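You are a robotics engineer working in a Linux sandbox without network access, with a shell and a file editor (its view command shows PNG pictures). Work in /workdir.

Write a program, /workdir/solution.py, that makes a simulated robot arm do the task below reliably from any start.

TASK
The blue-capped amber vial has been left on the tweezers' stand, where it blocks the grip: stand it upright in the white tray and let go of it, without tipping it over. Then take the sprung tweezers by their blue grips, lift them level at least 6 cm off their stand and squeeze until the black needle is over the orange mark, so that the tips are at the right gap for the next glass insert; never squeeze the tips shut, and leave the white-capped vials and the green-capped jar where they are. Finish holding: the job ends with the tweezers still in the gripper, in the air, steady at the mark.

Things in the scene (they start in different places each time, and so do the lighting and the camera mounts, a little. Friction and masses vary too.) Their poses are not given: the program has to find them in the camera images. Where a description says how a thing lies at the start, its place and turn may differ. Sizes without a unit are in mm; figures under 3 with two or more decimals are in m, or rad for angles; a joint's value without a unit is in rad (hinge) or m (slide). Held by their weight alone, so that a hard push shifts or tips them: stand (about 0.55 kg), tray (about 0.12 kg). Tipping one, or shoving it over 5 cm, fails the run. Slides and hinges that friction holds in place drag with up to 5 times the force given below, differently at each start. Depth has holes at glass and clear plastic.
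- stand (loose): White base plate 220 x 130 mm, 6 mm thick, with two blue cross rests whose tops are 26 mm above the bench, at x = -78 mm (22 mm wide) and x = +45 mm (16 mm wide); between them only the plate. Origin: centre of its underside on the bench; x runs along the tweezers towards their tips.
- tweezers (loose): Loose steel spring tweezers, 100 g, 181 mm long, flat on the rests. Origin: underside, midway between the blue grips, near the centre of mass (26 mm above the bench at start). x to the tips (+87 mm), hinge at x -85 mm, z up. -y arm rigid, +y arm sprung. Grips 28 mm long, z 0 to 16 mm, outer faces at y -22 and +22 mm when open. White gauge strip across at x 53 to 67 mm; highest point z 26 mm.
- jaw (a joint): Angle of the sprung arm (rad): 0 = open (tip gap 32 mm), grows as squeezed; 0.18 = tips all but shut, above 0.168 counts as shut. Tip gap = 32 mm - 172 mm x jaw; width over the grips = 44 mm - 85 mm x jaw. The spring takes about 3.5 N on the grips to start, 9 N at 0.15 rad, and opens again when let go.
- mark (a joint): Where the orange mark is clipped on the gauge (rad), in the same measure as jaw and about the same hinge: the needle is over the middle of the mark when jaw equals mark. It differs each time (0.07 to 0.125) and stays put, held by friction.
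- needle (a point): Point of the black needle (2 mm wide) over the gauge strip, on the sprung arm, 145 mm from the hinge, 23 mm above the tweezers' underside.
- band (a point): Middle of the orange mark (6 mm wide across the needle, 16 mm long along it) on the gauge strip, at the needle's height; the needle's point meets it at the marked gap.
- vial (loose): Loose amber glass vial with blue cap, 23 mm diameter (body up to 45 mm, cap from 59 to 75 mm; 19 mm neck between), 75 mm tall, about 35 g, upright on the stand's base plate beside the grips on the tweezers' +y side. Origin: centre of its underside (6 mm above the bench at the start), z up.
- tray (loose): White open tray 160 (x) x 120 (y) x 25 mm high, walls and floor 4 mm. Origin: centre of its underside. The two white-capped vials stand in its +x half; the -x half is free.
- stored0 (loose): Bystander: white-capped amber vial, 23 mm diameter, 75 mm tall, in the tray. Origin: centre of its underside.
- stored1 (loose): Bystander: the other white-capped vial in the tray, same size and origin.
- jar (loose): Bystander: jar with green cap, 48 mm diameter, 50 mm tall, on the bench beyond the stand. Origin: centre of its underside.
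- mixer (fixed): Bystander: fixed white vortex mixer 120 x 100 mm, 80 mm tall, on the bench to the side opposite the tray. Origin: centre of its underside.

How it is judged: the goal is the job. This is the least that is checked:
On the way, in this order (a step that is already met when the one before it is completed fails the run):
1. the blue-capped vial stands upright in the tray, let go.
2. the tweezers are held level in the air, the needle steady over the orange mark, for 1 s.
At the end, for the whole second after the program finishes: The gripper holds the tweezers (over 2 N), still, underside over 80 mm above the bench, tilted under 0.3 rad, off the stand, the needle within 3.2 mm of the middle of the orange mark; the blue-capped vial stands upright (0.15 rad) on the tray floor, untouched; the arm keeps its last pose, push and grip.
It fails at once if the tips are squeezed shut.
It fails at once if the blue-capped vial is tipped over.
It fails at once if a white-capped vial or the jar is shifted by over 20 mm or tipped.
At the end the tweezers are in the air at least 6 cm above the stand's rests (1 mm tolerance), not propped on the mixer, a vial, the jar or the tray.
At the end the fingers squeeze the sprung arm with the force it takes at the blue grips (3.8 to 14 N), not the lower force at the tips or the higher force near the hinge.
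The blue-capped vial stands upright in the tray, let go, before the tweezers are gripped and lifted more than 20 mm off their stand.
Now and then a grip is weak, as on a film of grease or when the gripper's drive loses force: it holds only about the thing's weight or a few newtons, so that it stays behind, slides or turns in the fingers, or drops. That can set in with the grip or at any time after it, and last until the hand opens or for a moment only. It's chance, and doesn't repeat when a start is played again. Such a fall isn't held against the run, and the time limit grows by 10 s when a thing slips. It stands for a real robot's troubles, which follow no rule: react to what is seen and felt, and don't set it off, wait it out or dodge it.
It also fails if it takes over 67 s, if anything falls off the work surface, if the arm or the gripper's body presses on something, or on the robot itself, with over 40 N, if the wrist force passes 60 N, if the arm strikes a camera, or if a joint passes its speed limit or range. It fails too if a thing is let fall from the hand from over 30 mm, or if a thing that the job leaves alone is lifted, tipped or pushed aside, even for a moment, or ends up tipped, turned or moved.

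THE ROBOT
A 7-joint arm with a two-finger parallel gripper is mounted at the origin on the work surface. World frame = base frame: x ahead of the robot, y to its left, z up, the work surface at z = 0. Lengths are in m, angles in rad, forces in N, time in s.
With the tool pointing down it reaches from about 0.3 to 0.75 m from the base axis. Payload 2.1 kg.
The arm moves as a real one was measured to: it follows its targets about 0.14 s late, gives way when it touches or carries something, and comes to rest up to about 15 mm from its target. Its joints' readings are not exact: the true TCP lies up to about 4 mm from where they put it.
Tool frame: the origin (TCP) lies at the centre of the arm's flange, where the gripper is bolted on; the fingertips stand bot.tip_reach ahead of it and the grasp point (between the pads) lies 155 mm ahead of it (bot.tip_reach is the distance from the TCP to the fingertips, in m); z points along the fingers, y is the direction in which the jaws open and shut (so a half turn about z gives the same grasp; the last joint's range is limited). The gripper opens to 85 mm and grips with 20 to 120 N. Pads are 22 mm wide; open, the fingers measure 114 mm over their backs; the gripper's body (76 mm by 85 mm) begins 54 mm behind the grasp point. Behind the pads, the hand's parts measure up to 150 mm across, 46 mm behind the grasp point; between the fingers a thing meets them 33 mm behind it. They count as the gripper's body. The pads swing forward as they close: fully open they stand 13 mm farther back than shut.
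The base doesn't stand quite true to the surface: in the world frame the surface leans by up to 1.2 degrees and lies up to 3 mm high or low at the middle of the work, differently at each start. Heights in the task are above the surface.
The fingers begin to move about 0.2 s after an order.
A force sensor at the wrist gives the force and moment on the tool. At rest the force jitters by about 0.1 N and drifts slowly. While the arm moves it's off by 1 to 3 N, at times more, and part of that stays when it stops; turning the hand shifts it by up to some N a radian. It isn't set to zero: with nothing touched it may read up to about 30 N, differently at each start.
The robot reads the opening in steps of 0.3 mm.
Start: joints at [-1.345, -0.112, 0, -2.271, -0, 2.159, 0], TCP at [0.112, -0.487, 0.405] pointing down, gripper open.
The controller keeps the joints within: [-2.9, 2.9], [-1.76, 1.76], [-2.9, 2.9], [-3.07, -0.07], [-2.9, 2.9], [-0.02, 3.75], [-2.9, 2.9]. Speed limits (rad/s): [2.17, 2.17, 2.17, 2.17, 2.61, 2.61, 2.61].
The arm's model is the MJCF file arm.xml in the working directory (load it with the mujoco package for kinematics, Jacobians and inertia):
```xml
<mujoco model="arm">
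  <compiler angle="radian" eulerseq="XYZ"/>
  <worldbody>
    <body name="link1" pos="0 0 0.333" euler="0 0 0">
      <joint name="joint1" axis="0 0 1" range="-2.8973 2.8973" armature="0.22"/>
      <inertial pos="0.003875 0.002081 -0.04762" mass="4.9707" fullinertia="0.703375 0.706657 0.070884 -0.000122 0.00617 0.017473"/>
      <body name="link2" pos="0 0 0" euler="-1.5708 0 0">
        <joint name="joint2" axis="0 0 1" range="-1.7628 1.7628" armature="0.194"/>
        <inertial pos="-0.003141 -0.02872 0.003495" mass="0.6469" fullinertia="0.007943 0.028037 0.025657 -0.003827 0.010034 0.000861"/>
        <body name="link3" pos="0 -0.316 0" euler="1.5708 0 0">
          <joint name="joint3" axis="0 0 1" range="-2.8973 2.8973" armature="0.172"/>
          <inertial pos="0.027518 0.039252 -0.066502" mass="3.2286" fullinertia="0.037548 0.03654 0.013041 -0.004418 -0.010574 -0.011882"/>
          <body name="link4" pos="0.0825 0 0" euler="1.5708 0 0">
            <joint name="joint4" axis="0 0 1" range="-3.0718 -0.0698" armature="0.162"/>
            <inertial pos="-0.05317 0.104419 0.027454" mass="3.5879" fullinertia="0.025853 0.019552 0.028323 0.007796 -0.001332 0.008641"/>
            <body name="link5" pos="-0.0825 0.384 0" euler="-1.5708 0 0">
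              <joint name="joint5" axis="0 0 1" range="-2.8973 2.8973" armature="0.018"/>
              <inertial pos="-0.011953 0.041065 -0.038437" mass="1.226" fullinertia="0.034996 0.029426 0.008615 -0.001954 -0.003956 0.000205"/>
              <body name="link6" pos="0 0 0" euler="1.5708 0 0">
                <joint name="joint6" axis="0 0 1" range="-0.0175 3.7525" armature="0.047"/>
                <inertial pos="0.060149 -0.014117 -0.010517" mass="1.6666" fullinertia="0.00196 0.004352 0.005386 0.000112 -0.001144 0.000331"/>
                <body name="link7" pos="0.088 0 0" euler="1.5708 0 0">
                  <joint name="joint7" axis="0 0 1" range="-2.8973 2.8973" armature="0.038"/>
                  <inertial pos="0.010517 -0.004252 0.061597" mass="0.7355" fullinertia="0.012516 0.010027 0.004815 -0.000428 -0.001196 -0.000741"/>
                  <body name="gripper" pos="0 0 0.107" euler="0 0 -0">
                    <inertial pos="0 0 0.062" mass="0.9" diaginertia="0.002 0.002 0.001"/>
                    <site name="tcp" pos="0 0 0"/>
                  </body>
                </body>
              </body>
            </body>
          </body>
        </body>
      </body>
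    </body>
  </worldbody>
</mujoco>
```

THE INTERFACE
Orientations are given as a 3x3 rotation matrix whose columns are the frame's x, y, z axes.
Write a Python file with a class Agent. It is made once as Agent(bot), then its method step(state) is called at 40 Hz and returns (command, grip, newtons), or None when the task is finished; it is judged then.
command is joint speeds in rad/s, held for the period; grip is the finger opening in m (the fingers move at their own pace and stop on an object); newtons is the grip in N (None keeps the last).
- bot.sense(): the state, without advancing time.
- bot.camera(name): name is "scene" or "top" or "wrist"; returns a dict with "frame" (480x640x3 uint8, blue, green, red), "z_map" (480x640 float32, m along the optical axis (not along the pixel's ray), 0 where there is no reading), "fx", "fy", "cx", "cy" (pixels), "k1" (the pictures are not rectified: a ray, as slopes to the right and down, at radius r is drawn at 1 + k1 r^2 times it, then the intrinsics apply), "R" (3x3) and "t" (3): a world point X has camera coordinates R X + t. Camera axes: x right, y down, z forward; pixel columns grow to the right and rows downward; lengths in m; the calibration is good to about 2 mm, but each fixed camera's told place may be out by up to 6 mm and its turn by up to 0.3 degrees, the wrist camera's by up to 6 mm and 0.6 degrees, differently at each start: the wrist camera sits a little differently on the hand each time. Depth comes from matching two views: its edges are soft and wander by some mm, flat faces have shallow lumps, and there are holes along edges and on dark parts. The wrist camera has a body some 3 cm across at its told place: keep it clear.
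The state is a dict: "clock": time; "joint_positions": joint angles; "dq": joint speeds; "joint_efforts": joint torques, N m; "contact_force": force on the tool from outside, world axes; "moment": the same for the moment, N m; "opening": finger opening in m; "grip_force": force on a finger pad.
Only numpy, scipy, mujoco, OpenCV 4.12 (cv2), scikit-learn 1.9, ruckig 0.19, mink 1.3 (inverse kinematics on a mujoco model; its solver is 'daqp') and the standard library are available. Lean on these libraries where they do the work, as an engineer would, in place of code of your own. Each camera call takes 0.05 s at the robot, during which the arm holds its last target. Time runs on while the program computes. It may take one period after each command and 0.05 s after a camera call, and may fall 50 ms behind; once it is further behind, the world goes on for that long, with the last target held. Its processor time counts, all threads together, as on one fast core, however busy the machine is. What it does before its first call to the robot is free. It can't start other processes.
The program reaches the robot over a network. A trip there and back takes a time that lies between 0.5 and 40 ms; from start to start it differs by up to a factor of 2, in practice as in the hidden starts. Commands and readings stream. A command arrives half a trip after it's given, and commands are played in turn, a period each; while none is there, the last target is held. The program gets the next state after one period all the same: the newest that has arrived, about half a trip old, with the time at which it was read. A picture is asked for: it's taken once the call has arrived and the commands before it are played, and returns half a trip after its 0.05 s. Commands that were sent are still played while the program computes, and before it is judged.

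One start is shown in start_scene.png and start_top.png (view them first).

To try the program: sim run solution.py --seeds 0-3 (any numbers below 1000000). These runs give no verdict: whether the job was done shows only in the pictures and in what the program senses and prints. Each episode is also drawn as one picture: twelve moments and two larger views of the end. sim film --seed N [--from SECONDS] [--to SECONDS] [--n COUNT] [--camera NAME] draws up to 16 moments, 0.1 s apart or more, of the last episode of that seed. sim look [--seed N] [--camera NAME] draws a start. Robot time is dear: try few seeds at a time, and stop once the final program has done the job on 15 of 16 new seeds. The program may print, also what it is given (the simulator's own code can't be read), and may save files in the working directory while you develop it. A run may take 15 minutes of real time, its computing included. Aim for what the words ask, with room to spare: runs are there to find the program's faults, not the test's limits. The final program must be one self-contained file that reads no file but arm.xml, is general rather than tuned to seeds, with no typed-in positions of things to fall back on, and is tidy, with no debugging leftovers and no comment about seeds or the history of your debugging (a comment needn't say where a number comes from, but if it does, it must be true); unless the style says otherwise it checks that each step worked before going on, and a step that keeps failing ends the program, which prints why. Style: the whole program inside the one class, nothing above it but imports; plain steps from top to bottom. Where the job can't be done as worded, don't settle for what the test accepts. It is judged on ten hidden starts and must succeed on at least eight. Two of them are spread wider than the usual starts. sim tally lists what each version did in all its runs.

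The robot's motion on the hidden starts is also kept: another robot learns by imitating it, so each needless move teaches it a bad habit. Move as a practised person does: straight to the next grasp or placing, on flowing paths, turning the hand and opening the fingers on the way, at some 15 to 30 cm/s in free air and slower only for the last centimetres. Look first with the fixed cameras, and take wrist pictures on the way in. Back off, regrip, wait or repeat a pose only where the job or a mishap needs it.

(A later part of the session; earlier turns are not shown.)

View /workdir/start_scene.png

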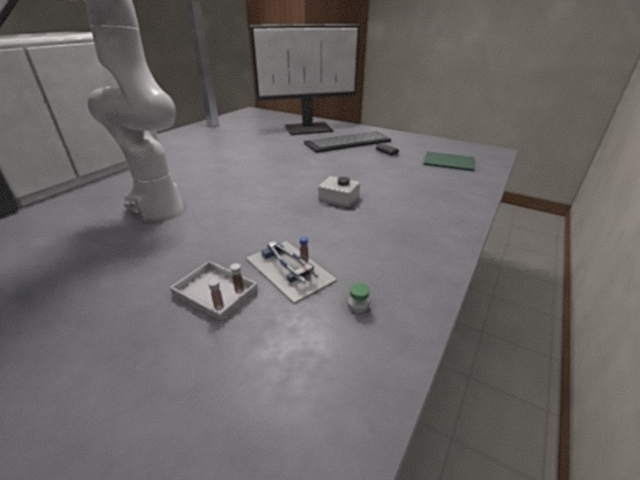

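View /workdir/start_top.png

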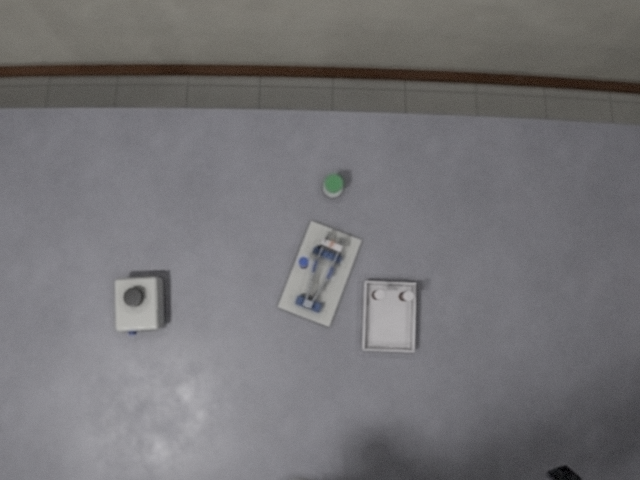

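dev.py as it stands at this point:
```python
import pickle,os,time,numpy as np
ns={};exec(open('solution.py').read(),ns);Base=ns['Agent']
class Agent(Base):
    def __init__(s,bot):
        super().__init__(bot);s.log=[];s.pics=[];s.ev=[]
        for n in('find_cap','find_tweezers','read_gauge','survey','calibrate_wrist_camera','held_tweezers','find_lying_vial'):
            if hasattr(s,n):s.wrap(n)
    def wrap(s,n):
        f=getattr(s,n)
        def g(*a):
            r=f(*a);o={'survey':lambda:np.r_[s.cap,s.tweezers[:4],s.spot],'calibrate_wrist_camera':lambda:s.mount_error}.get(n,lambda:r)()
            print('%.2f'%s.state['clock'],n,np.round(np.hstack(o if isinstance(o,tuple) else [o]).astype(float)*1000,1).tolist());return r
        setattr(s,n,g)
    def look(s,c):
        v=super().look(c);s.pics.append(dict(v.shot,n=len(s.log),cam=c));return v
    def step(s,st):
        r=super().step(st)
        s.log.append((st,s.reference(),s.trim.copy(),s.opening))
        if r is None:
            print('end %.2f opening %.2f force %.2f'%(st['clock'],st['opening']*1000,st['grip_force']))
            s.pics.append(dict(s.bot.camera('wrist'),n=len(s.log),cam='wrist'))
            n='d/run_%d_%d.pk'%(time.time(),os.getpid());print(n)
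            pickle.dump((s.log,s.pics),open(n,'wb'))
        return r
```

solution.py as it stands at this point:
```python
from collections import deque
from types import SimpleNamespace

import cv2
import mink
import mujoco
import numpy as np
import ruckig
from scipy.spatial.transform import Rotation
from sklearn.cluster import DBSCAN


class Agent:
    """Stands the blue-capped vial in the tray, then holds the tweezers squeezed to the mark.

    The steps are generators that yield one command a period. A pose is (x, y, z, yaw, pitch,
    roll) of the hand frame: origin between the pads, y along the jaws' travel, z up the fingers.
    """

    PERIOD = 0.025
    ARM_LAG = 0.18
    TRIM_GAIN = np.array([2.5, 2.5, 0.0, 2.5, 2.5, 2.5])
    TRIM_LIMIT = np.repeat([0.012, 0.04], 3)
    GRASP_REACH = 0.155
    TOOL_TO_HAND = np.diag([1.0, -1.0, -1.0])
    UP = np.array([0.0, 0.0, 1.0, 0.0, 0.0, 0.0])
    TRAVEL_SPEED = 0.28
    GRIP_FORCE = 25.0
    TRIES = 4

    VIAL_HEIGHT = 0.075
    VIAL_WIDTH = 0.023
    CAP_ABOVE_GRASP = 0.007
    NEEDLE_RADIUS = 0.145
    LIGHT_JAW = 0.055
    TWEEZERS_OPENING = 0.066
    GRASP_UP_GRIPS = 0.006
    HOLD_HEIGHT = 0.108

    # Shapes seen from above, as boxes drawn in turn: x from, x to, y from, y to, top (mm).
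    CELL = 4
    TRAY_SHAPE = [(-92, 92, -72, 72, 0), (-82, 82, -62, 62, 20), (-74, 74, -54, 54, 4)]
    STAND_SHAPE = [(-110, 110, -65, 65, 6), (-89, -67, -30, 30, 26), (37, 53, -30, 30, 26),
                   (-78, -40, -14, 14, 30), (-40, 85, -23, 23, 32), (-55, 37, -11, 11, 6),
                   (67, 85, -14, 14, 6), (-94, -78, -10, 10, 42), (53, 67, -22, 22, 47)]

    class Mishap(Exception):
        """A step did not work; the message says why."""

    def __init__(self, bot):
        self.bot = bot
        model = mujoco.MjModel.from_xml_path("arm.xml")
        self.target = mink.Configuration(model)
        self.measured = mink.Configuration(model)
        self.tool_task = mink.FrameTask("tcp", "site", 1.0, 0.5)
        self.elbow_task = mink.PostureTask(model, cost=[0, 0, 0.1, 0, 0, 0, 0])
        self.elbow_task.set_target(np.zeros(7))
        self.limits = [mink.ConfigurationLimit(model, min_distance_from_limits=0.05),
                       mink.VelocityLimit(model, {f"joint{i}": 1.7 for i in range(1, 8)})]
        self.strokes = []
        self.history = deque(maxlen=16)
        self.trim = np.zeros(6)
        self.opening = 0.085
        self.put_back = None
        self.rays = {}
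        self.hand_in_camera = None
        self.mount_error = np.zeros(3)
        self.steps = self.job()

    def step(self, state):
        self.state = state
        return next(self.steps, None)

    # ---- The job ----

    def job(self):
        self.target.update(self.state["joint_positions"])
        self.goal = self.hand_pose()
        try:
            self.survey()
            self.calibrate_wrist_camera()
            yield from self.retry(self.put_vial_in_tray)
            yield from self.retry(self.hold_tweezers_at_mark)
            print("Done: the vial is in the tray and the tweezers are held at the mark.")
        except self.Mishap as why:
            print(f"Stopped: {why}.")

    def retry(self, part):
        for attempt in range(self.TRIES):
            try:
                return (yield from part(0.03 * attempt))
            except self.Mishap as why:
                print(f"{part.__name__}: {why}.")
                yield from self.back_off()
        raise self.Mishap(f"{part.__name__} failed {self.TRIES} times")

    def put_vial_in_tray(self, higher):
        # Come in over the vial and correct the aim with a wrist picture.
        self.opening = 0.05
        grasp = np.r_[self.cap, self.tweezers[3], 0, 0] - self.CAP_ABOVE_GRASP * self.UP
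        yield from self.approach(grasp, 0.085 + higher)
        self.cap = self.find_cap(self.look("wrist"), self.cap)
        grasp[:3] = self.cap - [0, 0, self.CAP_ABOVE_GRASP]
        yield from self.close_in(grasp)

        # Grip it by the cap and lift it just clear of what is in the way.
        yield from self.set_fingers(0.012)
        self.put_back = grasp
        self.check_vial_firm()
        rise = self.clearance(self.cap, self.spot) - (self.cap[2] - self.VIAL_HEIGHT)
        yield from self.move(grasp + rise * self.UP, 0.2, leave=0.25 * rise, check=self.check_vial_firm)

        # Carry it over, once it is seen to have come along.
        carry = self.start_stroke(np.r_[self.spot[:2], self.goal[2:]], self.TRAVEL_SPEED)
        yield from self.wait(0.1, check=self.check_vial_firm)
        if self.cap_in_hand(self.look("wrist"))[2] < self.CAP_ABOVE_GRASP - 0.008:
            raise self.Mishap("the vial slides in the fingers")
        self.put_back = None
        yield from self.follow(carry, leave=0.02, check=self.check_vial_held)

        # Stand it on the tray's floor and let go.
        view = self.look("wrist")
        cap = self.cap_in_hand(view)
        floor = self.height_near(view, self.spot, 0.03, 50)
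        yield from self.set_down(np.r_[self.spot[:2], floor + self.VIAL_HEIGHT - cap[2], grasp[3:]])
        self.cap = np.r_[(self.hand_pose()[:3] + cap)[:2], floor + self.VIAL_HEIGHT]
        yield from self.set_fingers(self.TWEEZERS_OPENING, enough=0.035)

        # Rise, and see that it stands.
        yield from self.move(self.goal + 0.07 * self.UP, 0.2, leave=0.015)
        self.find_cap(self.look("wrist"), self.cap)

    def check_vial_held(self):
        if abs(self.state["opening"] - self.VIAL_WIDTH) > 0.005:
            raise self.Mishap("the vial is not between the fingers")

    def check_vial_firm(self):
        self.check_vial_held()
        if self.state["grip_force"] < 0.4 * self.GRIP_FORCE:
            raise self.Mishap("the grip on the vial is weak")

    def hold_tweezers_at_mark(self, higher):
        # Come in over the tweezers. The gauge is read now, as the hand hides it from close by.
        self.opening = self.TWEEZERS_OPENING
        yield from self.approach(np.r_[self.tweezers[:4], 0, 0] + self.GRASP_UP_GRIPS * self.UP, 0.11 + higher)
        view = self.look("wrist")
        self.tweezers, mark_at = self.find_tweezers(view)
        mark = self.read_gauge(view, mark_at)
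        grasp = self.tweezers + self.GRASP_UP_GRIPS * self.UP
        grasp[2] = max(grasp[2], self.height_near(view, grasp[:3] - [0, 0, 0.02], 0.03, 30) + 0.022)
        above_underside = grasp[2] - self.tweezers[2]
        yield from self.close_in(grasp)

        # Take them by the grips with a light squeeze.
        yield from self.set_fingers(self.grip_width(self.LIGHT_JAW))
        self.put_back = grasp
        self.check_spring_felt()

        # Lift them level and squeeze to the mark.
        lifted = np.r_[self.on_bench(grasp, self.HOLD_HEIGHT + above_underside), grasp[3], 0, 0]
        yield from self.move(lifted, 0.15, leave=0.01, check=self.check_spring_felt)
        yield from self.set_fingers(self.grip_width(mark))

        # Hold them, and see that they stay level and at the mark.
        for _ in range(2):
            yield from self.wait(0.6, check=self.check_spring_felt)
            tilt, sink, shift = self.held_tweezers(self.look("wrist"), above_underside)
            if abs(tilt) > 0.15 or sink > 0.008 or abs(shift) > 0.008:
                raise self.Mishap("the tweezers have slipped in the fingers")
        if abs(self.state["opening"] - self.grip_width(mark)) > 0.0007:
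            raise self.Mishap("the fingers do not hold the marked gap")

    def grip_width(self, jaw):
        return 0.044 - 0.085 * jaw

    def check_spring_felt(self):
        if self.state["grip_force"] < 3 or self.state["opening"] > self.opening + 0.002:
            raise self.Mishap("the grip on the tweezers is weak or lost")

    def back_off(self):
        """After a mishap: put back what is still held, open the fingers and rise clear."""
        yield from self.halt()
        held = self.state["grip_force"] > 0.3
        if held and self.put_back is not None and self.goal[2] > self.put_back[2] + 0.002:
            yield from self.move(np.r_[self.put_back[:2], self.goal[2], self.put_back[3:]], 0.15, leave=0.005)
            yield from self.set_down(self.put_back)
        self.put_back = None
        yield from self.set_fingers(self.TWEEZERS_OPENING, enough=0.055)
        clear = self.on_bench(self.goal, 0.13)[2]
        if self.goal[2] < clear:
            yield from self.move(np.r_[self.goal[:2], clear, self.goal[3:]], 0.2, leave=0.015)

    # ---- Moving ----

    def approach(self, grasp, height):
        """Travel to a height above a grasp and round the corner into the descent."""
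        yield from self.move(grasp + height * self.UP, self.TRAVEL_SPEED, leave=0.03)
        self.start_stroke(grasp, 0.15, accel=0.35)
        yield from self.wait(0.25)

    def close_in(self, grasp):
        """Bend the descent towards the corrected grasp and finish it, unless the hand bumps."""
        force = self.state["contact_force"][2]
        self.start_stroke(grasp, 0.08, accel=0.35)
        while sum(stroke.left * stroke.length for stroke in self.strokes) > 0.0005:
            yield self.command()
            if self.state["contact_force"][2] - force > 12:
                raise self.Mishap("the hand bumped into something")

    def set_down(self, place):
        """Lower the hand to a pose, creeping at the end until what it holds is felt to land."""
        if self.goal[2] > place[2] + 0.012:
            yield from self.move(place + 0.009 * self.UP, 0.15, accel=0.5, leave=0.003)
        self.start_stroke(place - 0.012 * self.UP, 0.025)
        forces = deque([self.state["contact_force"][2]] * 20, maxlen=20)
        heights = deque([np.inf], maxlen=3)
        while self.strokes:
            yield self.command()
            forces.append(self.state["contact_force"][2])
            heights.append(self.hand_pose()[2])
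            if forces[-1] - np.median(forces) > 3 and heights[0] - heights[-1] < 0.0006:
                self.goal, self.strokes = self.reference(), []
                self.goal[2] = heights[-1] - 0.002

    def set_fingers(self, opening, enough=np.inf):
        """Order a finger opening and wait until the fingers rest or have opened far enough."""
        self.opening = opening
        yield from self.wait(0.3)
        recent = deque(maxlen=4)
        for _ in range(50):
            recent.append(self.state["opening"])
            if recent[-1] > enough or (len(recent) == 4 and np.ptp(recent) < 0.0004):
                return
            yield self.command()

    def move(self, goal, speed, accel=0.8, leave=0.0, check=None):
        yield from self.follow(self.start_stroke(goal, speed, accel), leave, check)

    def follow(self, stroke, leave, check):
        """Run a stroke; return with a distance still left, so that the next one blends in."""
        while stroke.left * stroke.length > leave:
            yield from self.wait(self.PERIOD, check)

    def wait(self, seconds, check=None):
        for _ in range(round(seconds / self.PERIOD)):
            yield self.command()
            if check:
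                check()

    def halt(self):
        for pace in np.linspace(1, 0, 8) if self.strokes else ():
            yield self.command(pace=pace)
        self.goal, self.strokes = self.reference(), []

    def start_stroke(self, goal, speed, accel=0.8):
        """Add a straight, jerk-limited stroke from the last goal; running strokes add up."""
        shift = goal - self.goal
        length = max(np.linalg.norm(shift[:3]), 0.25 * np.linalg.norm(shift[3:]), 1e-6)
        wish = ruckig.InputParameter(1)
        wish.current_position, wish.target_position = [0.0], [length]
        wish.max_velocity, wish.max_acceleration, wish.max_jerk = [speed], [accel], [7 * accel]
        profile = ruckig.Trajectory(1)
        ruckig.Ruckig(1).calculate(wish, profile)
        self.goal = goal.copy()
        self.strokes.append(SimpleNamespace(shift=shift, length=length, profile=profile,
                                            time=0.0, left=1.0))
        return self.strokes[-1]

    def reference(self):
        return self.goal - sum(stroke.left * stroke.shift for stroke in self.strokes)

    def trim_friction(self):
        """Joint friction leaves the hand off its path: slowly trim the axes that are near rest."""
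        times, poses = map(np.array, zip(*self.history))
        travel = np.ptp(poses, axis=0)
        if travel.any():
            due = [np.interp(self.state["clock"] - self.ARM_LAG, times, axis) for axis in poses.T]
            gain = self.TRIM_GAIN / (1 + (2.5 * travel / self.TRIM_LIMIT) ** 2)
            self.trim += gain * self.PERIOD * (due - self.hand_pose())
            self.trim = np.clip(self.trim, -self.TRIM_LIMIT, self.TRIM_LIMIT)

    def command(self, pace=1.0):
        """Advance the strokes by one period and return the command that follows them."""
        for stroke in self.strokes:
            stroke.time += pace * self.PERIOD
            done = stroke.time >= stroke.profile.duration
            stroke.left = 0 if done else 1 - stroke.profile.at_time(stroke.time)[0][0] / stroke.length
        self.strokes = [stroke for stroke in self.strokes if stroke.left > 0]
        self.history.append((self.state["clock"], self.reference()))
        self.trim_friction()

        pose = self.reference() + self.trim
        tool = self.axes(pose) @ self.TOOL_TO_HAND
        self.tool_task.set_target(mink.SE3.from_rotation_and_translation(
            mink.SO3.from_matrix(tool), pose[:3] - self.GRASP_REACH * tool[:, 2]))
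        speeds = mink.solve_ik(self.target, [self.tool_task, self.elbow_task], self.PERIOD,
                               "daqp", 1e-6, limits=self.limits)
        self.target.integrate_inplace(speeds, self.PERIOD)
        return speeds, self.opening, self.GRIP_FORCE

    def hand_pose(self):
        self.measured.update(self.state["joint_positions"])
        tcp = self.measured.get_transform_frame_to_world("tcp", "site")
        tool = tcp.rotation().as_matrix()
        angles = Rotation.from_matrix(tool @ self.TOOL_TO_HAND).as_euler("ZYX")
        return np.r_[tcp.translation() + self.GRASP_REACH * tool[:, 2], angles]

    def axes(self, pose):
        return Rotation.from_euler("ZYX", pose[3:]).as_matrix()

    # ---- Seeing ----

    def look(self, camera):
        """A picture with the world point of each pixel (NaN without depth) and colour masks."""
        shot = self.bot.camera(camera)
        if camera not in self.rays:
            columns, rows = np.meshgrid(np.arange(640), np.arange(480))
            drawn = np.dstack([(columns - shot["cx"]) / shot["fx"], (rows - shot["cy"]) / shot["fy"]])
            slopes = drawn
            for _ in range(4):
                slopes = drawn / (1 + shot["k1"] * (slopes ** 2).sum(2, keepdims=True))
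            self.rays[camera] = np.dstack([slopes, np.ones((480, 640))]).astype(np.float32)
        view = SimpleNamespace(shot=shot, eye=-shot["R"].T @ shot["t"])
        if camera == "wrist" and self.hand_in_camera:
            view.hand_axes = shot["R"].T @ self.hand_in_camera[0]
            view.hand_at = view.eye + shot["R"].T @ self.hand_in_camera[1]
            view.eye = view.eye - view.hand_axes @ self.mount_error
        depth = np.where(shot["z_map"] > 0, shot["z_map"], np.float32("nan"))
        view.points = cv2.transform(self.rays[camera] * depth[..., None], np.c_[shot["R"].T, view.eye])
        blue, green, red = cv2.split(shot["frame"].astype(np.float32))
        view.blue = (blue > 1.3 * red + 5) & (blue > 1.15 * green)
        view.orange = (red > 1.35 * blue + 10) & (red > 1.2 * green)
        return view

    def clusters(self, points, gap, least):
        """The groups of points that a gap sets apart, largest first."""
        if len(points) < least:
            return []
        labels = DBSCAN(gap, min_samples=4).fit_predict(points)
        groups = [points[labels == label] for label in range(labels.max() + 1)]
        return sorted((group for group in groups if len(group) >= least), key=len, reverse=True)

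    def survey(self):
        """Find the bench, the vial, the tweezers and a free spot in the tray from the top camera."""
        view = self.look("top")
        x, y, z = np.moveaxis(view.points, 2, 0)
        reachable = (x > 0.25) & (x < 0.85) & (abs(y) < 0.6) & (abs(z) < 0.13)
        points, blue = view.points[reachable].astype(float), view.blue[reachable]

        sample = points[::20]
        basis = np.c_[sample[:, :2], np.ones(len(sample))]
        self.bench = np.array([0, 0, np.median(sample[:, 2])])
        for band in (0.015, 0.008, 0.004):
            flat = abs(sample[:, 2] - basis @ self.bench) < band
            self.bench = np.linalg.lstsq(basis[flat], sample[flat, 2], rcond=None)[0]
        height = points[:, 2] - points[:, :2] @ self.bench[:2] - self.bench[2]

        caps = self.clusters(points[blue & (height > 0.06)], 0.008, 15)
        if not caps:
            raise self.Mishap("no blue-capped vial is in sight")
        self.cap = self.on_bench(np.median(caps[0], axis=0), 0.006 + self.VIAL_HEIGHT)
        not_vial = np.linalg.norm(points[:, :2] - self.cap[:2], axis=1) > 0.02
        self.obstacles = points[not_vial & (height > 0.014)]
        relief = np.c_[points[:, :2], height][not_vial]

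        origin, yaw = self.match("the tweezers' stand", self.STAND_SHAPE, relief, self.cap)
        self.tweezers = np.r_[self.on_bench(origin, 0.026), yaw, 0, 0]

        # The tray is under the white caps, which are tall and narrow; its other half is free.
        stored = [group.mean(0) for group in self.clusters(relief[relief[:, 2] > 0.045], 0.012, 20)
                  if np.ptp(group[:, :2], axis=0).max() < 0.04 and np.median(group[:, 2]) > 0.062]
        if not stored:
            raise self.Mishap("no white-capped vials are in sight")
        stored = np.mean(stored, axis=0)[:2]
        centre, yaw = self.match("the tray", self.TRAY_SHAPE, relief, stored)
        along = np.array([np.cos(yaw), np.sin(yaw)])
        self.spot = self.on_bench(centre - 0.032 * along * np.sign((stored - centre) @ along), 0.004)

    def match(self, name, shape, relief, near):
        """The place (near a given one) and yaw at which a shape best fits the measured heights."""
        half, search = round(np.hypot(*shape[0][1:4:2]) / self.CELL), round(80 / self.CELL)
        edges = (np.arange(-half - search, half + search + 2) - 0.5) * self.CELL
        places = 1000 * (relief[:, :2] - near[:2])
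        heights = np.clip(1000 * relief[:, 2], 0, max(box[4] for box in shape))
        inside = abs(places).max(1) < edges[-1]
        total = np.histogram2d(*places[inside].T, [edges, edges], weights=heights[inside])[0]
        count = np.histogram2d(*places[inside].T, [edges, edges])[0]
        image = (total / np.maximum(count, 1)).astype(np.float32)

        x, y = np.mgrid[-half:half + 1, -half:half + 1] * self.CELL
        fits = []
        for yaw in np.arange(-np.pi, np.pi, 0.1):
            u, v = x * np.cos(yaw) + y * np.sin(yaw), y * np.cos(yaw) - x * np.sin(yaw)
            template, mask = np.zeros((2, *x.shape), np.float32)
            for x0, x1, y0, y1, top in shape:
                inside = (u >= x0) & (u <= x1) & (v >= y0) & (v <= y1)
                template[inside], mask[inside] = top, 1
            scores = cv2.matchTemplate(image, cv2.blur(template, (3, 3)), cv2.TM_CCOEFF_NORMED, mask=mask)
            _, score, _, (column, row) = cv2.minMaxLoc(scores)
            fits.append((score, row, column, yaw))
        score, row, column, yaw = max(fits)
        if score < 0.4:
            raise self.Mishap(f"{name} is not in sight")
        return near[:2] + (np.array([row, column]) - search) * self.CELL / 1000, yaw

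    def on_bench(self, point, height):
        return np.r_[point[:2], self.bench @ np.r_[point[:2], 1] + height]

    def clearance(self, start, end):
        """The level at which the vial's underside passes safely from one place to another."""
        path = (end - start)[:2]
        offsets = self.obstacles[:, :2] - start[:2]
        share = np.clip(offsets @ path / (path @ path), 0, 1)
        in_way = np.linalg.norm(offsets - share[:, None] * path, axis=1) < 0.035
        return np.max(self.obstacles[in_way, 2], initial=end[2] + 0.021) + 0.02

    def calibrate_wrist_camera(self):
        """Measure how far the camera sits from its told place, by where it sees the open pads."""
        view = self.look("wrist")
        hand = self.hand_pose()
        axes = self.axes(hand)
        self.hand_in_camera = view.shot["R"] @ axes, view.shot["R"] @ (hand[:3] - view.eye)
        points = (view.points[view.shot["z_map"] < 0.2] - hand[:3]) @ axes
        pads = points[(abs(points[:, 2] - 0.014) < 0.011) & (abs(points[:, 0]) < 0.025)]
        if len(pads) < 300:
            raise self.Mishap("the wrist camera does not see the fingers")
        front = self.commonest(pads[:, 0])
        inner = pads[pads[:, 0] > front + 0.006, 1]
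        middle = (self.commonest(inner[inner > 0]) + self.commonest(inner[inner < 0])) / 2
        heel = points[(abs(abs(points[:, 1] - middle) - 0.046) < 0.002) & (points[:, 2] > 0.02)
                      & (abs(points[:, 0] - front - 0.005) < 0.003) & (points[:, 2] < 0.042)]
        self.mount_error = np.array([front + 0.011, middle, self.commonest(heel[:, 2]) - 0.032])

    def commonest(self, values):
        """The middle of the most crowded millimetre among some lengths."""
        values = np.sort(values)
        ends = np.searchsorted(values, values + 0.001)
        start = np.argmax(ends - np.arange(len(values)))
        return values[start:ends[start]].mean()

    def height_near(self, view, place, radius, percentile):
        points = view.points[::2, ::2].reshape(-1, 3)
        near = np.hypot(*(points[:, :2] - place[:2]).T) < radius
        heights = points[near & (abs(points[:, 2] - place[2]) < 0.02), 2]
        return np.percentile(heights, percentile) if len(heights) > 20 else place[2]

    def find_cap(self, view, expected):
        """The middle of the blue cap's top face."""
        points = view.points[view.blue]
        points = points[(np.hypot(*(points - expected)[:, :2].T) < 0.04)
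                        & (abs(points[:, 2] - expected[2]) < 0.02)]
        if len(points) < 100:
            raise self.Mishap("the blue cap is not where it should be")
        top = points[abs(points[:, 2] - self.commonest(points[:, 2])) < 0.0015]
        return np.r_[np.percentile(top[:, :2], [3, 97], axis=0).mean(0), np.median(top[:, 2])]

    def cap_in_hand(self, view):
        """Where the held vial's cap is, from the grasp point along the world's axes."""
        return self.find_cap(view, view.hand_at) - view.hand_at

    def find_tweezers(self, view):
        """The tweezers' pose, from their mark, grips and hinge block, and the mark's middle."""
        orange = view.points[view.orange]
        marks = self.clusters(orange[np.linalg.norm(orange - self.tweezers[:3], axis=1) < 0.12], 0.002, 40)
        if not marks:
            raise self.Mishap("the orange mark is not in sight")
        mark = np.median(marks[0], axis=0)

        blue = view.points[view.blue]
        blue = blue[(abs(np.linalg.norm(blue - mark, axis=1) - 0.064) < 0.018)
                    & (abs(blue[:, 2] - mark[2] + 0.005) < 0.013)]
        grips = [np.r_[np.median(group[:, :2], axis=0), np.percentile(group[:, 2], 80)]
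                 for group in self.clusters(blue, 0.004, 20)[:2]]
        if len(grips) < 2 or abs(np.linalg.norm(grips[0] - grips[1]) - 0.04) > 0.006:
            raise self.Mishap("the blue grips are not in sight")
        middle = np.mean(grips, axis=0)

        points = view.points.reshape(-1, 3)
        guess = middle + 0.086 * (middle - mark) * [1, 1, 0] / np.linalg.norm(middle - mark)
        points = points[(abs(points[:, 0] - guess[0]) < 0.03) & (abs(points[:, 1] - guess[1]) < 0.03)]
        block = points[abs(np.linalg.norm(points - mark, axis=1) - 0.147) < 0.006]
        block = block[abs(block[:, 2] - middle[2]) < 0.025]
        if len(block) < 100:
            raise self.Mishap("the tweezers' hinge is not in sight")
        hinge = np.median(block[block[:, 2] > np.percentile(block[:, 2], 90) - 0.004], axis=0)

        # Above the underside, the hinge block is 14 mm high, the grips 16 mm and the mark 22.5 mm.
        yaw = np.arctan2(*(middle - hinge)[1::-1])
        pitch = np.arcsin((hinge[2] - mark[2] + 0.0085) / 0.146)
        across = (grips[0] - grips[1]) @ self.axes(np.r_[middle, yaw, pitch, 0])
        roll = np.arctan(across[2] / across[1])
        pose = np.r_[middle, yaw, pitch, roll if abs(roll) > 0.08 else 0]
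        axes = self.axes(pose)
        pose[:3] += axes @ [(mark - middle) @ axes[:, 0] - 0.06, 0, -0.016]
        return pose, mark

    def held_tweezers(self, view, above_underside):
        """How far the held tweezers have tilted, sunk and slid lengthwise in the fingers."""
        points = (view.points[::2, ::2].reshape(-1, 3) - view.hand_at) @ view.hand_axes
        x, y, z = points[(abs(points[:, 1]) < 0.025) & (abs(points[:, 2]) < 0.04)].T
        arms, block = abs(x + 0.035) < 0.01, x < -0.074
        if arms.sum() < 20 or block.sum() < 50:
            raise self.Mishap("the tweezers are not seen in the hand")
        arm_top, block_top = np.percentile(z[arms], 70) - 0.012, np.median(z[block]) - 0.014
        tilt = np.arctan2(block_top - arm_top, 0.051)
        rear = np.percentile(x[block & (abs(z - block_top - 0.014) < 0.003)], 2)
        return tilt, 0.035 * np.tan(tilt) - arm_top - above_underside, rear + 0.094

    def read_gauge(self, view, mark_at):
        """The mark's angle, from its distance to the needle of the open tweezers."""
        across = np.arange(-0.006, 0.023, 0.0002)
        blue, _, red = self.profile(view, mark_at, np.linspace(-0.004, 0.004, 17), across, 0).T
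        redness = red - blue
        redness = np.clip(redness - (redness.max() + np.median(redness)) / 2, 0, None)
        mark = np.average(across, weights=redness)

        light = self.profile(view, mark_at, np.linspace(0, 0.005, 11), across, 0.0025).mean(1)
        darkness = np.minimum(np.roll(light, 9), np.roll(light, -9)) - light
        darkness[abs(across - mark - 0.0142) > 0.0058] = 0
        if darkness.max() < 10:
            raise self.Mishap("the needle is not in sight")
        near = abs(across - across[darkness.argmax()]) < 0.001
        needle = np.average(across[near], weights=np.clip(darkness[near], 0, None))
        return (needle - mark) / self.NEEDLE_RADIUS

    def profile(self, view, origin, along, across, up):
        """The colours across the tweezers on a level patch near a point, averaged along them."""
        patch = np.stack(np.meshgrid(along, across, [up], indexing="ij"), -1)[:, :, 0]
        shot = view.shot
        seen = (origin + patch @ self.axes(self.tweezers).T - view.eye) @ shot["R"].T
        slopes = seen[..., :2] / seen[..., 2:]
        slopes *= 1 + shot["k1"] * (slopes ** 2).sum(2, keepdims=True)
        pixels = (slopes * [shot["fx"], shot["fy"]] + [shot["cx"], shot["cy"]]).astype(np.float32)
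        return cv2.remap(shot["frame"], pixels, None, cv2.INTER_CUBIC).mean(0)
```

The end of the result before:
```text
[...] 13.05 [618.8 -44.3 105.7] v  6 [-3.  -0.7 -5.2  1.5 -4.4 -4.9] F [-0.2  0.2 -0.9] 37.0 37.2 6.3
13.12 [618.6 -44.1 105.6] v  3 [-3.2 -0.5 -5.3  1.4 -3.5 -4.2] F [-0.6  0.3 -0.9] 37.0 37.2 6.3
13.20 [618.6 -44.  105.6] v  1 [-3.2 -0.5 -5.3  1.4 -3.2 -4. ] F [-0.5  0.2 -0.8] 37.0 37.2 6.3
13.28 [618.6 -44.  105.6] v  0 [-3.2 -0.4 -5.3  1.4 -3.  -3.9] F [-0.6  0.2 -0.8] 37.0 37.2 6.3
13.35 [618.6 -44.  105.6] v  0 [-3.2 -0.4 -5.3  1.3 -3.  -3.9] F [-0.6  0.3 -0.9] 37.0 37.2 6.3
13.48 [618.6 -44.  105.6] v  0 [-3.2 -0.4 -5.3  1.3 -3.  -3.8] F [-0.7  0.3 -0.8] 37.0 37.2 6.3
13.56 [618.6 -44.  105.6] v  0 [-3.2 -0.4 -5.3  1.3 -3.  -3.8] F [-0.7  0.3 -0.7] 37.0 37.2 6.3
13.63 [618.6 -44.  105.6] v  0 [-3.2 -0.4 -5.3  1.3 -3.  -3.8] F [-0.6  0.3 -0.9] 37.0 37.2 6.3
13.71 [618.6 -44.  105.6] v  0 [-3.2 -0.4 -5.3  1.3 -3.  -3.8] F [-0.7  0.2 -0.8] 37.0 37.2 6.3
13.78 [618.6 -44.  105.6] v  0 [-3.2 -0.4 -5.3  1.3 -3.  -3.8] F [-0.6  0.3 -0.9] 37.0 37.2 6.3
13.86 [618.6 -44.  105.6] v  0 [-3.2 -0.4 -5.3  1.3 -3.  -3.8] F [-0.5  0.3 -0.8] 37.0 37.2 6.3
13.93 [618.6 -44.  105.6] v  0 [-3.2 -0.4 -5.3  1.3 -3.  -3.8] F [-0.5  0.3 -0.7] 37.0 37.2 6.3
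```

```bash
cd /workdir; python - <<'E'
s=open('solution.py').read()
a=s.index('    def retry(');b=s.index('    # ---- Moving')
s=s[:a]+'''    def retry(self, part):
        for attempt in range(self.TRIES):
            try:
                return (yield from part(attempt))
            except self.Mishap as why:
                print(f"{part.__name__}: {why}.")
                yield from self.back_off()
        raise self.Mishap(f"{part.__name__} failed {self.TRIES} times")

    def back_off(self):
        """After a mishap: put back what is still held, open the fingers and rise clear."""
        yield from self.halt()
        if self.put_back is not None and self.state["grip_force"] > 0.3:
            yield from self.set_down(self.put_back)
        self.put_back = None
        yield from self.set_fingers(self.TWEEZERS_OPENING, enough=0.05)
        clear = max(self.on_bench(self.goal, 0.16)[2], self.goal[2])
        yield from self.move(np.r_[self.goal[:2], clear, self.goal[3:]], 0.2, leave=0.005)

    def put_vial_in_tray(self, attempt):
        if attempt:
            self.cap = self.search_for_vial()
            if np.linalg.norm(self.cap[:2] - self.spot[:2]) < 0.025:
                return

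        # Come in over the vial and correct the aim with a wrist picture.
        self.opening = self.VIAL_OPENING
        grasp = np.r_[self.cap, self.tweezers[3], 0, 0] - self.CAP_ABOVE_GRASP * self.UP
        yield from self.approach(grasp, 0.085)
        cap = self.find_cap(self.look("wrist"), self.cap)
        if not attempt:
            self.shift_survey(cap - self.cap)
        grasp[:3] = cap - [0, 0, self.CAP_ABOVE_GRASP]
        yield from self.close_in(grasp)

        # Grip it by the cap and lift it clear of what is in the way; regrip if the grip is weak.
        rise = self.clearance(cap, self.spot) - (cap[2] - self.VIAL_HEIGHT)
        for _ in range(self.TRIES):
            yield from self.set_fingers(0.012)
            self.check_vial_held()
            self.put_back = grasp
            if (yield from self.lift(grasp + rise * self.UP, 0.25 * rise, self.vial_is_firm)):
                break
            print("The grip on the vial is weak: gripping again.")
            self.check_vial_held()
            yield from self.set_down(grasp)
            self.start_stroke(grasp, 0.05)
            yield from self.set_fingers(0.035)
        else:
            raise self.Mishap("the grip on the vial stays weak")

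        # Carry it over, once it is seen to have come along.
        carry = self.start_stroke(np.r_[self.spot[:2], self.goal[2:]], self.TRAVEL_SPEED)
        yield from self.wait(0.1, self.check_vial_held)
        if self.cap_in_hand(self.look("wrist"))[2] < self.CAP_ABOVE_GRASP - 0.01:
            raise self.Mishap("the vial slides in the fingers")
        self.put_back = None
        yield from self.follow(carry, 0.02, self.check_vial_held)

        # Stand it on the tray's floor and let go.
        view = self.look("wrist")
        cap = self.cap_in_hand(view)
        top = self.height_near(view, self.spot, 50) + self.VIAL_HEIGHT
        yield from self.set_down(np.r_[self.spot[:2], top - cap[2], grasp[3:]])
        self.cap = np.r_[self.hand_pose()[:2] + cap[:2], top]
        yield from self.set_fingers(self.TWEEZERS_OPENING, enough=0.035)

        # Rise, and see that it stands.
        yield from self.move(self.goal + 0.075 * self.UP, 0.2, leave=0.015)
        self.find_cap(self.look("wrist"), self.cap)

    def vial_is_firm(self):
        return self.state["grip_force"] > 0.5 * self.GRIP_FORCE

    def check_vial_held(self):
        if abs(self.state["opening"] - self.VIAL_WIDTH) > 0.005:
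            raise self.Mishap("the vial is not between the fingers")

    def hold_tweezers_at_mark(self, attempt):
        # Come in over the tweezers. The gauge is read now, as the hand hides it from close by.
        self.opening = self.TWEEZERS_OPENING
        grasp = np.r_[self.tweezers[:4], 0, 0] + self.GRASP_UP_GRIPS * self.UP
        yield from self.approach(grasp, 0.11 + 0.03 * attempt)
        view = self.look("wrist")
        self.tweezers, mark_at = self.find_tweezers(view)
        mark = self.read_gauge(view, mark_at)
        grasp = self.tweezers + self.GRASP_UP_GRIPS * self.UP
        grasp[2] = max(grasp[2], self.height_near(view, self.on_bench(grasp, 0), 30) + 0.022)
        above_underside = grasp[2] - self.tweezers[2]
        yield from self.close_in(grasp)

        # Take them by the grips with a light squeeze, and lift them level.
        yield from self.set_fingers(self.grip_width(self.LIGHT_JAW))
        self.put_back = grasp
        lifted = np.r_[self.on_bench(grasp, self.HOLD_HEIGHT + above_underside), grasp[3], 0, 0]
        if not (yield from self.lift(lifted, 0.01, self.spring_is_felt)):
            raise self.Mishap("the grip on the tweezers is weak or lost")

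        # Squeeze to the mark, and see that they stay level and at that gap.
        yield from self.set_fingers(self.grip_width(mark))
        for _ in range(2):
            yield from self.wait(0.6, self.check_gap_held)
            tilt, sink, shift = self.held_tweezers(self.look("wrist"), above_underside)
            if abs(tilt) > 0.15 or sink > 0.01 or abs(shift) > 0.008:
                raise self.Mishap("the tweezers have slipped in the fingers")

    def grip_width(self, jaw):
        return 0.044 - 0.085 * jaw

    def spring_is_felt(self):
        return self.state["grip_force"] > 4 and abs(self.state["opening"] - self.opening) < 0.0008

    def check_gap_held(self):
        if not self.spring_is_felt():
            raise self.Mishap("the fingers do not hold the marked gap")

'''+s[b:]
s=s.replace('''    def set_down(self, place):
        """Lower the hand to a pose, creeping at the end until what it holds is felt to land."""
        if self.goal[2] > place[2] + 0.012:
            yield from self.move(place + 0.009 * self.UP, 0.15, accel=0.5, leave=0.003)
''','''    def lift(self, goal, leave, is_firm):
        """Lift what is held. A weak grip brakes the hand; False if it is still weak at rest."""
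        stroke = self.start_stroke(goal, 0.18)
        pace = 1.0
        while stroke.left * stroke.length > leave or pace < 1:
            pace = min(max(pace, 0) + 0.2, 1) if is_firm() else pace - 0.17
            if pace < -0.7:
                self.stop()
                return False
            yield self.command(max(pace, 0))
        return True

    def set_down(self, place):
        """Lower the hand to a pose, creeping at the end until what it holds is felt to land."""
        if np.linalg.norm(self.goal[:2] - place[:2]) > 0.002:
            yield from self.move(np.r_[place[:2], self.goal[2], place[3:]], 0.15, leave=0.003)
        if self.goal[2] > place[2] + 0.012:
            yield from self.move(place + 0.009 * self.UP, 0.15, accel=0.5, leave=0.003)
''')
s=s.replace('''                self.goal, self.strokes = self.reference(), []
                self.goal[2] = heights''','''                self.stop()
                self.goal[2] = heights''')
s=s.replace('''            yield self.command(pace=pace)
        self.goal''','''            yield self.command(pace)
        self.stop()

    def stop(self):
        self.goal''')
s=s.replace("CAP_ABOVE_GRASP = 0.007","VIAL_OPENING = 0.05\n    CAP_ABOVE_GRASP = 0.01").replace("HOLD_HEIGHT = 0.108","HOLD_HEIGHT = 0.112")
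s=s.replace("        self.obstacles = points[not_vial & (height > 0.014)]\n","        self.obstacles = points[not_vial & (height > 0.014)]\n        self.other_blue = points[not_vial & blue]\n")
s=s.replace('''    def on_bench(''','''    def shift_survey(self, shift):
        """Move all that the top camera found by its error, as seen from the wrist."""
        self.bench[2] += shift[2] - self.bench[:2] @ shift[:2]
        for points in (self.cap, self.tweezers[:3], self.spot, self.obstacles, self.other_blue):
            points += shift

    def on_bench(''')
s=s.replace("initial=end[2] + 0.021) + 0.02","initial=end[2] + 0.021) + 0.028")
s=s.replace("def height_near(self, view, place, radius, percentile):\n",'def height_near(self, view, place, percentile):\n        """The level of the surface seen round a place."""\n').replace("< radius","< 0.03")
s=s.replace('''    def cap_in_hand(''','''    def search_for_vial(self):
        """The top of the cap of a vial that was left behind or has fallen."""
        known = KDTree(self.other_blue[:, :2])
        for camera in ("wrist", "scene", "top"):
            view = self.look(camera)
            points = view.points[view.blue]
            points = points[np.linalg.norm(points - self.spot, axis=1) < 0.6]
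            points = points[known.query(points[:, :2])[0] > 0.012]
            for cap in self.clusters(points[::1 + len(points) // 2000], 0.006, 25):
                top = np.r_[np.median(cap[:, :2], axis=0), np.percentile(cap[:, 2], 80)]
                if top[2] > self.on_bench(top, 0.06)[2]:
                    return top
        raise self.Mishap("the vial is not standing anywhere in sight")

    def cap_in_hand(''')
s=s.replace("from scipy.spatial.transform","from scipy.spatial import KDTree\nfrom scipy.spatial.transform")
s=s.replace("& (abs(points[:, 2] - expected[2]) < 0.02)]\n        if len(points) < 100","& (abs(points[:, 2] - expected[2]) < 0.025)]\n        if len(points) < 100")
open('solution.py','w').write(s)
E
sed -i "s/'find_lying_vial'/'search_for_vial'/" dev.py
sim run dev.py --seeds 13-24 > r1.txt; grep -v -e find_cap -e survey -e drawn -e printed r1.txt
```

```text
seed 13: ran (14.72 s, 0.17 s of it while the program computed)
  peaks (forces smoothed over 0.04 s; joint_speed as a share of its limit): {'wrist_N': 3.21, 'joint_speed': 0.31}
    0.00 calibrate_wrist_camera [0.1, 4.2, 3.0]
    9.59 find_tweezers [511.5, -62.3, 29.1, -118.9, 9.5, 0.0, 571.8, -64.9, 50.7]
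    9.59 read_gauge [100.7]
    12.67 held_tweezers [-2.5, 1.7, 0.9]
    13.32 held_tweezers [-4.7, 1.5, 0.9]
    Done: the vial is in the tray and the tweezers are held at the mark.
    end 13.32 opening 35.50 force 7.10
    d/run_1799218330_21576.pk
seed 14: ran (15.48 s, 0.12 s of it while the program computed)
  peaks (forces smoothed over 0.04 s; joint_speed as a share of its limit): {'wrist_N': 4.53, 'joint_speed': 0.33}
    0.00 calibrate_wrist_camera [2.2, 2.8, 1.8]
    10.34 find_tweezers [638.2, 43.5, 29.1, 226.3, -14.4, 0.0, 695.7, 59.5, 52.0]
    10.34 read_gauge [112.2]
    13.43 held_tweezers [-5.5, -1.0, 0.3]
    14.07 held_tweezers [-6.2, -1.1, 0.3]
    Done: the vial is in the tray and the tweezers are held at the mark.
    end 14.07 opening 34.45 force 7.29
    d/run_1799218333_21579.pk
seed 15: ran (15.46 s, 0.16 s of it while the program computed)
  peaks (forces smoothed over 0.04 s; joint_speed as a share of its limit): {'wrist_N': 3.94, 'joint_speed': 0.32}
    0.00 calibrate_wrist_camera [-1.1, -4.0, 4.1]
    10.27 find_tweezers [544.1, 7.1, 25.6, -202.1, -18.4, 0.0, 603.9, 2.3, 48.9]
    10.27 read_gauge [88.2]
    13.38 held_tweezers [-14.5, -0.2, -2.0]
    14.04 held_tweezers [-12.6, -0.0, -1.9]
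    Done: the vial is in the tray and the tweezers are held at the mark.
    end 14.04 opening 36.54 force 6.38
    d/run_1799218338_21578.pk
seed 16: ran (16.2 s, 0.12 s of it while the program computed)
  peaks (forces smoothed over 0.04 s; joint_speed as a share of its limit): {'wrist_N': 3.8, 'joint_speed': 0.35}
    0.00 calibrate_wrist_camera [2.8, 0.3, 3.9]
    11.07 find_tweezers [639.9, 101.8, 31.1, 154.8, -6.4, 0.0, 698.6, 113.4, 53.6]
    11.07 read_gauge [113.5]
    14.14 held_tweezers [-8.8, -1.1, -0.5]
    14.80 held_tweezers [-6.2, -0.9, -0.6]
    Done: the vial is in the tray and the tweezers are held at the mark.
    end 14.80 opening 34.45 force 7.36
    d/run_1799218333_21575.pk
seed 17: ran (16.43 s, 0.28 s of it while the program computed)
  peaks (forces smoothed over 0.04 s; joint_speed as a share of its limit): {'wrist_N': 4.87, 'joint_speed': 0.3}
    0.00 calibrate_wrist_camera [-3.9, 0.2, 4.4]
    11.24 find_tweezers [591.8, -22.1, 30.0, -412.7, -6.8, 0.0, 649.3, -39.9, 52.7]
    11.24 read_gauge [81.2]
    14.36 held_tweezers [-10.2, -0.8, 0.3]
    15.02 held_tweezers [-12.4, -1.0, 0.2]
    Done: the vial is in the tray and the tweezers are held at the mark.
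    end 15.02 opening 37.24 force 6.40
    d/run_1799218387_23691.pk
seed 18: ran (14.16 s, 0.17 s of it while the program computed)
  peaks (forces smoothed over 0.04 s; joint_speed as a share of its limit): {'wrist_N': 4.29, 'joint_speed': 0.36}
    0.00 calibrate_wrist_camera [3.3, 2.2, 4.6]
    9.03 find_tweezers [510.7, 70.0, 28.3, -163.6, -23.9, 0.0, 569.6, 62.2, 52.0]
    9.03 read_gauge [117.4]
    12.10 held_tweezers [-7.1, 1.4, -0.9]
    12.75 held_tweezers [-6.2, 1.5, -0.8]
    Done: the vial is in the tray and the tweezers are held at the mark.
    end 12.75 opening 34.10 force 7.50
    d/run_1799218390_23743.pk
seed 19: ran (16.43 s, 0.29 s of it while the program computed)
  peaks (forces smoothed over 0.04 s; joint_speed as a share of its limit): {'wrist_N': 4.56, 'joint_speed': 0.37}
    0.00 calibrate_wrist_camera [1.5, -1.7, 0.5]
    11.29 find_tweezers [610.9, 129.7, 29.9, -385.8, -7.8, 0.0, 667.5, 109.9, 52.6]
    11.29 read_gauge [114.3]
    14.37 held_tweezers [-17.1, -1.5, 0.1]
    15.03 held_tweezers [-14.2, -1.2, 0.1]
    Done: the vial is in the tray and the tweezers are held at the mark.
    end 15.03 opening 34.45 force 7.56
    d/run_1799218396_23755.pk
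seed 20: ran (14.65 s, 0.17 s of it while the program computed)
  peaks (forces smoothed over 0.04 s; joint_speed as a share of its limit): {'wrist_N': 3.76, 'joint_speed': 0.31}
    0.00 calibrate_wrist_camera [-0.6, 1.7, 2.7]
    9.52 find_tweezers [529.1, -73.4, 28.9, 203.0, -23.5, 0.0, 586.7, -58.2, 52.4]
    9.52 read_gauge [106.3]
    12.59 held_tweezers [-7.7, 0.5, 0.7]
    13.25 held_tweezers [-4.0, 0.7, 0.7]
    Done: the vial is in the tray and the tweezers are held at the mark.
    end 13.25 opening 35.15 force 7.12
    d/run_1799218392_23891.pk
seed 21: ran (16.16 s, 0.16 s of it while the program computed)
  peaks (forces smoothed over 0.04 s; joint_speed as a share of its limit): {'wrist_N': 2.92, 'joint_speed': 0.34}
    0.00 calibrate_wrist_camera [-2.1, 1.4, 1.7]
    11.03 find_tweezers [610.6, 33.5, 30.3, -503.1, 5.7, 0.0, 665.9, 9.4, 52.1]
    11.03 read_gauge [95.1]
    14.10 held_tweezers [1.2, 0.3, 0.6]
    14.76 held_tweezers [-1.1, 0.1, 0.5]
    Done: the vial is in the tray and the tweezers are held at the mark.
    end 14.76 opening 36.19 force 6.76
    d/run_1799218446_26139.pk
seed 22: ran (15.67 s, 0.14 s of it while the program computed)
  peaks (forces smoothed over 0.04 s; joint_speed as a share of its limit): {'wrist_N': 2.41, 'joint_speed': 0.29}
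    0.00 calibrate_wrist_camera [2.1, 2.1, -1.3]
    10.47 find_tweezers [562.4, -139.8, 28.4, 350.1, 6.6, 0.0, 617.7, -115.9, 50.1]
    10.47 read_gauge [105.0]
    13.59 held_tweezers [1.4, 1.1, -0.2]
    14.25 held_tweezers [3.1, 1.2, -0.2]
    Done: the vial is in the tray and the tweezers are held at the mark.
    end 14.25 opening 35.15 force 7.09
    d/run_1799218448_26315.pk
seed 23: ran (15.61 s, 0.23 s of it while the program computed)
  peaks (forces smoothed over 0.04 s; joint_speed as a share of its limit): {'wrist_N': 4.47, 'joint_speed': 0.34}
    0.00 calibrate_wrist_camera [0.9, 1.9, 5.5]
    10.47 find_tweezers [551.7, 76.2, 30.1, -353.4, -23.5, 0.0, 608.2, 57.6, 53.7]
    10.47 read_gauge [117.0]
    13.55 held_tweezers [-5.5, -0.5, -0.0]
    14.20 held_tweezers [-7.5, -0.6, -0.1]
    Done: the vial is in the tray and the tweezers are held at the mark.
    end 14.20 opening 34.10 force 7.50
    d/run_1799218450_26319.pk
seed 24: ran (16.37 s, 0.2 s of it while the program computed)
  peaks (forces smoothed over 0.04 s; joint_speed as a share of its limit): {'wrist_N': 4.24, 'joint_speed': 0.31}
    0.00 calibrate_wrist_camera [-4.6, -3.1, -1.6]
    11.24 find_tweezers [597.0, -9.6, 29.3, -268.1, -11.2, 0.0, 655.2, -23.6, 52.0]
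    11.24 read_gauge [117.8]
    14.32 held_tweezers [-13.2, -0.8, -0.5]
    14.97 held_tweezers [-15.4, -0.9, -0.5]
    Done: the vial is in the tray and the tweezers are held at the mark.
    end 14.97 opening 34.10 force 7.54
    d/run_1799218453_26514.pk
12 run
```

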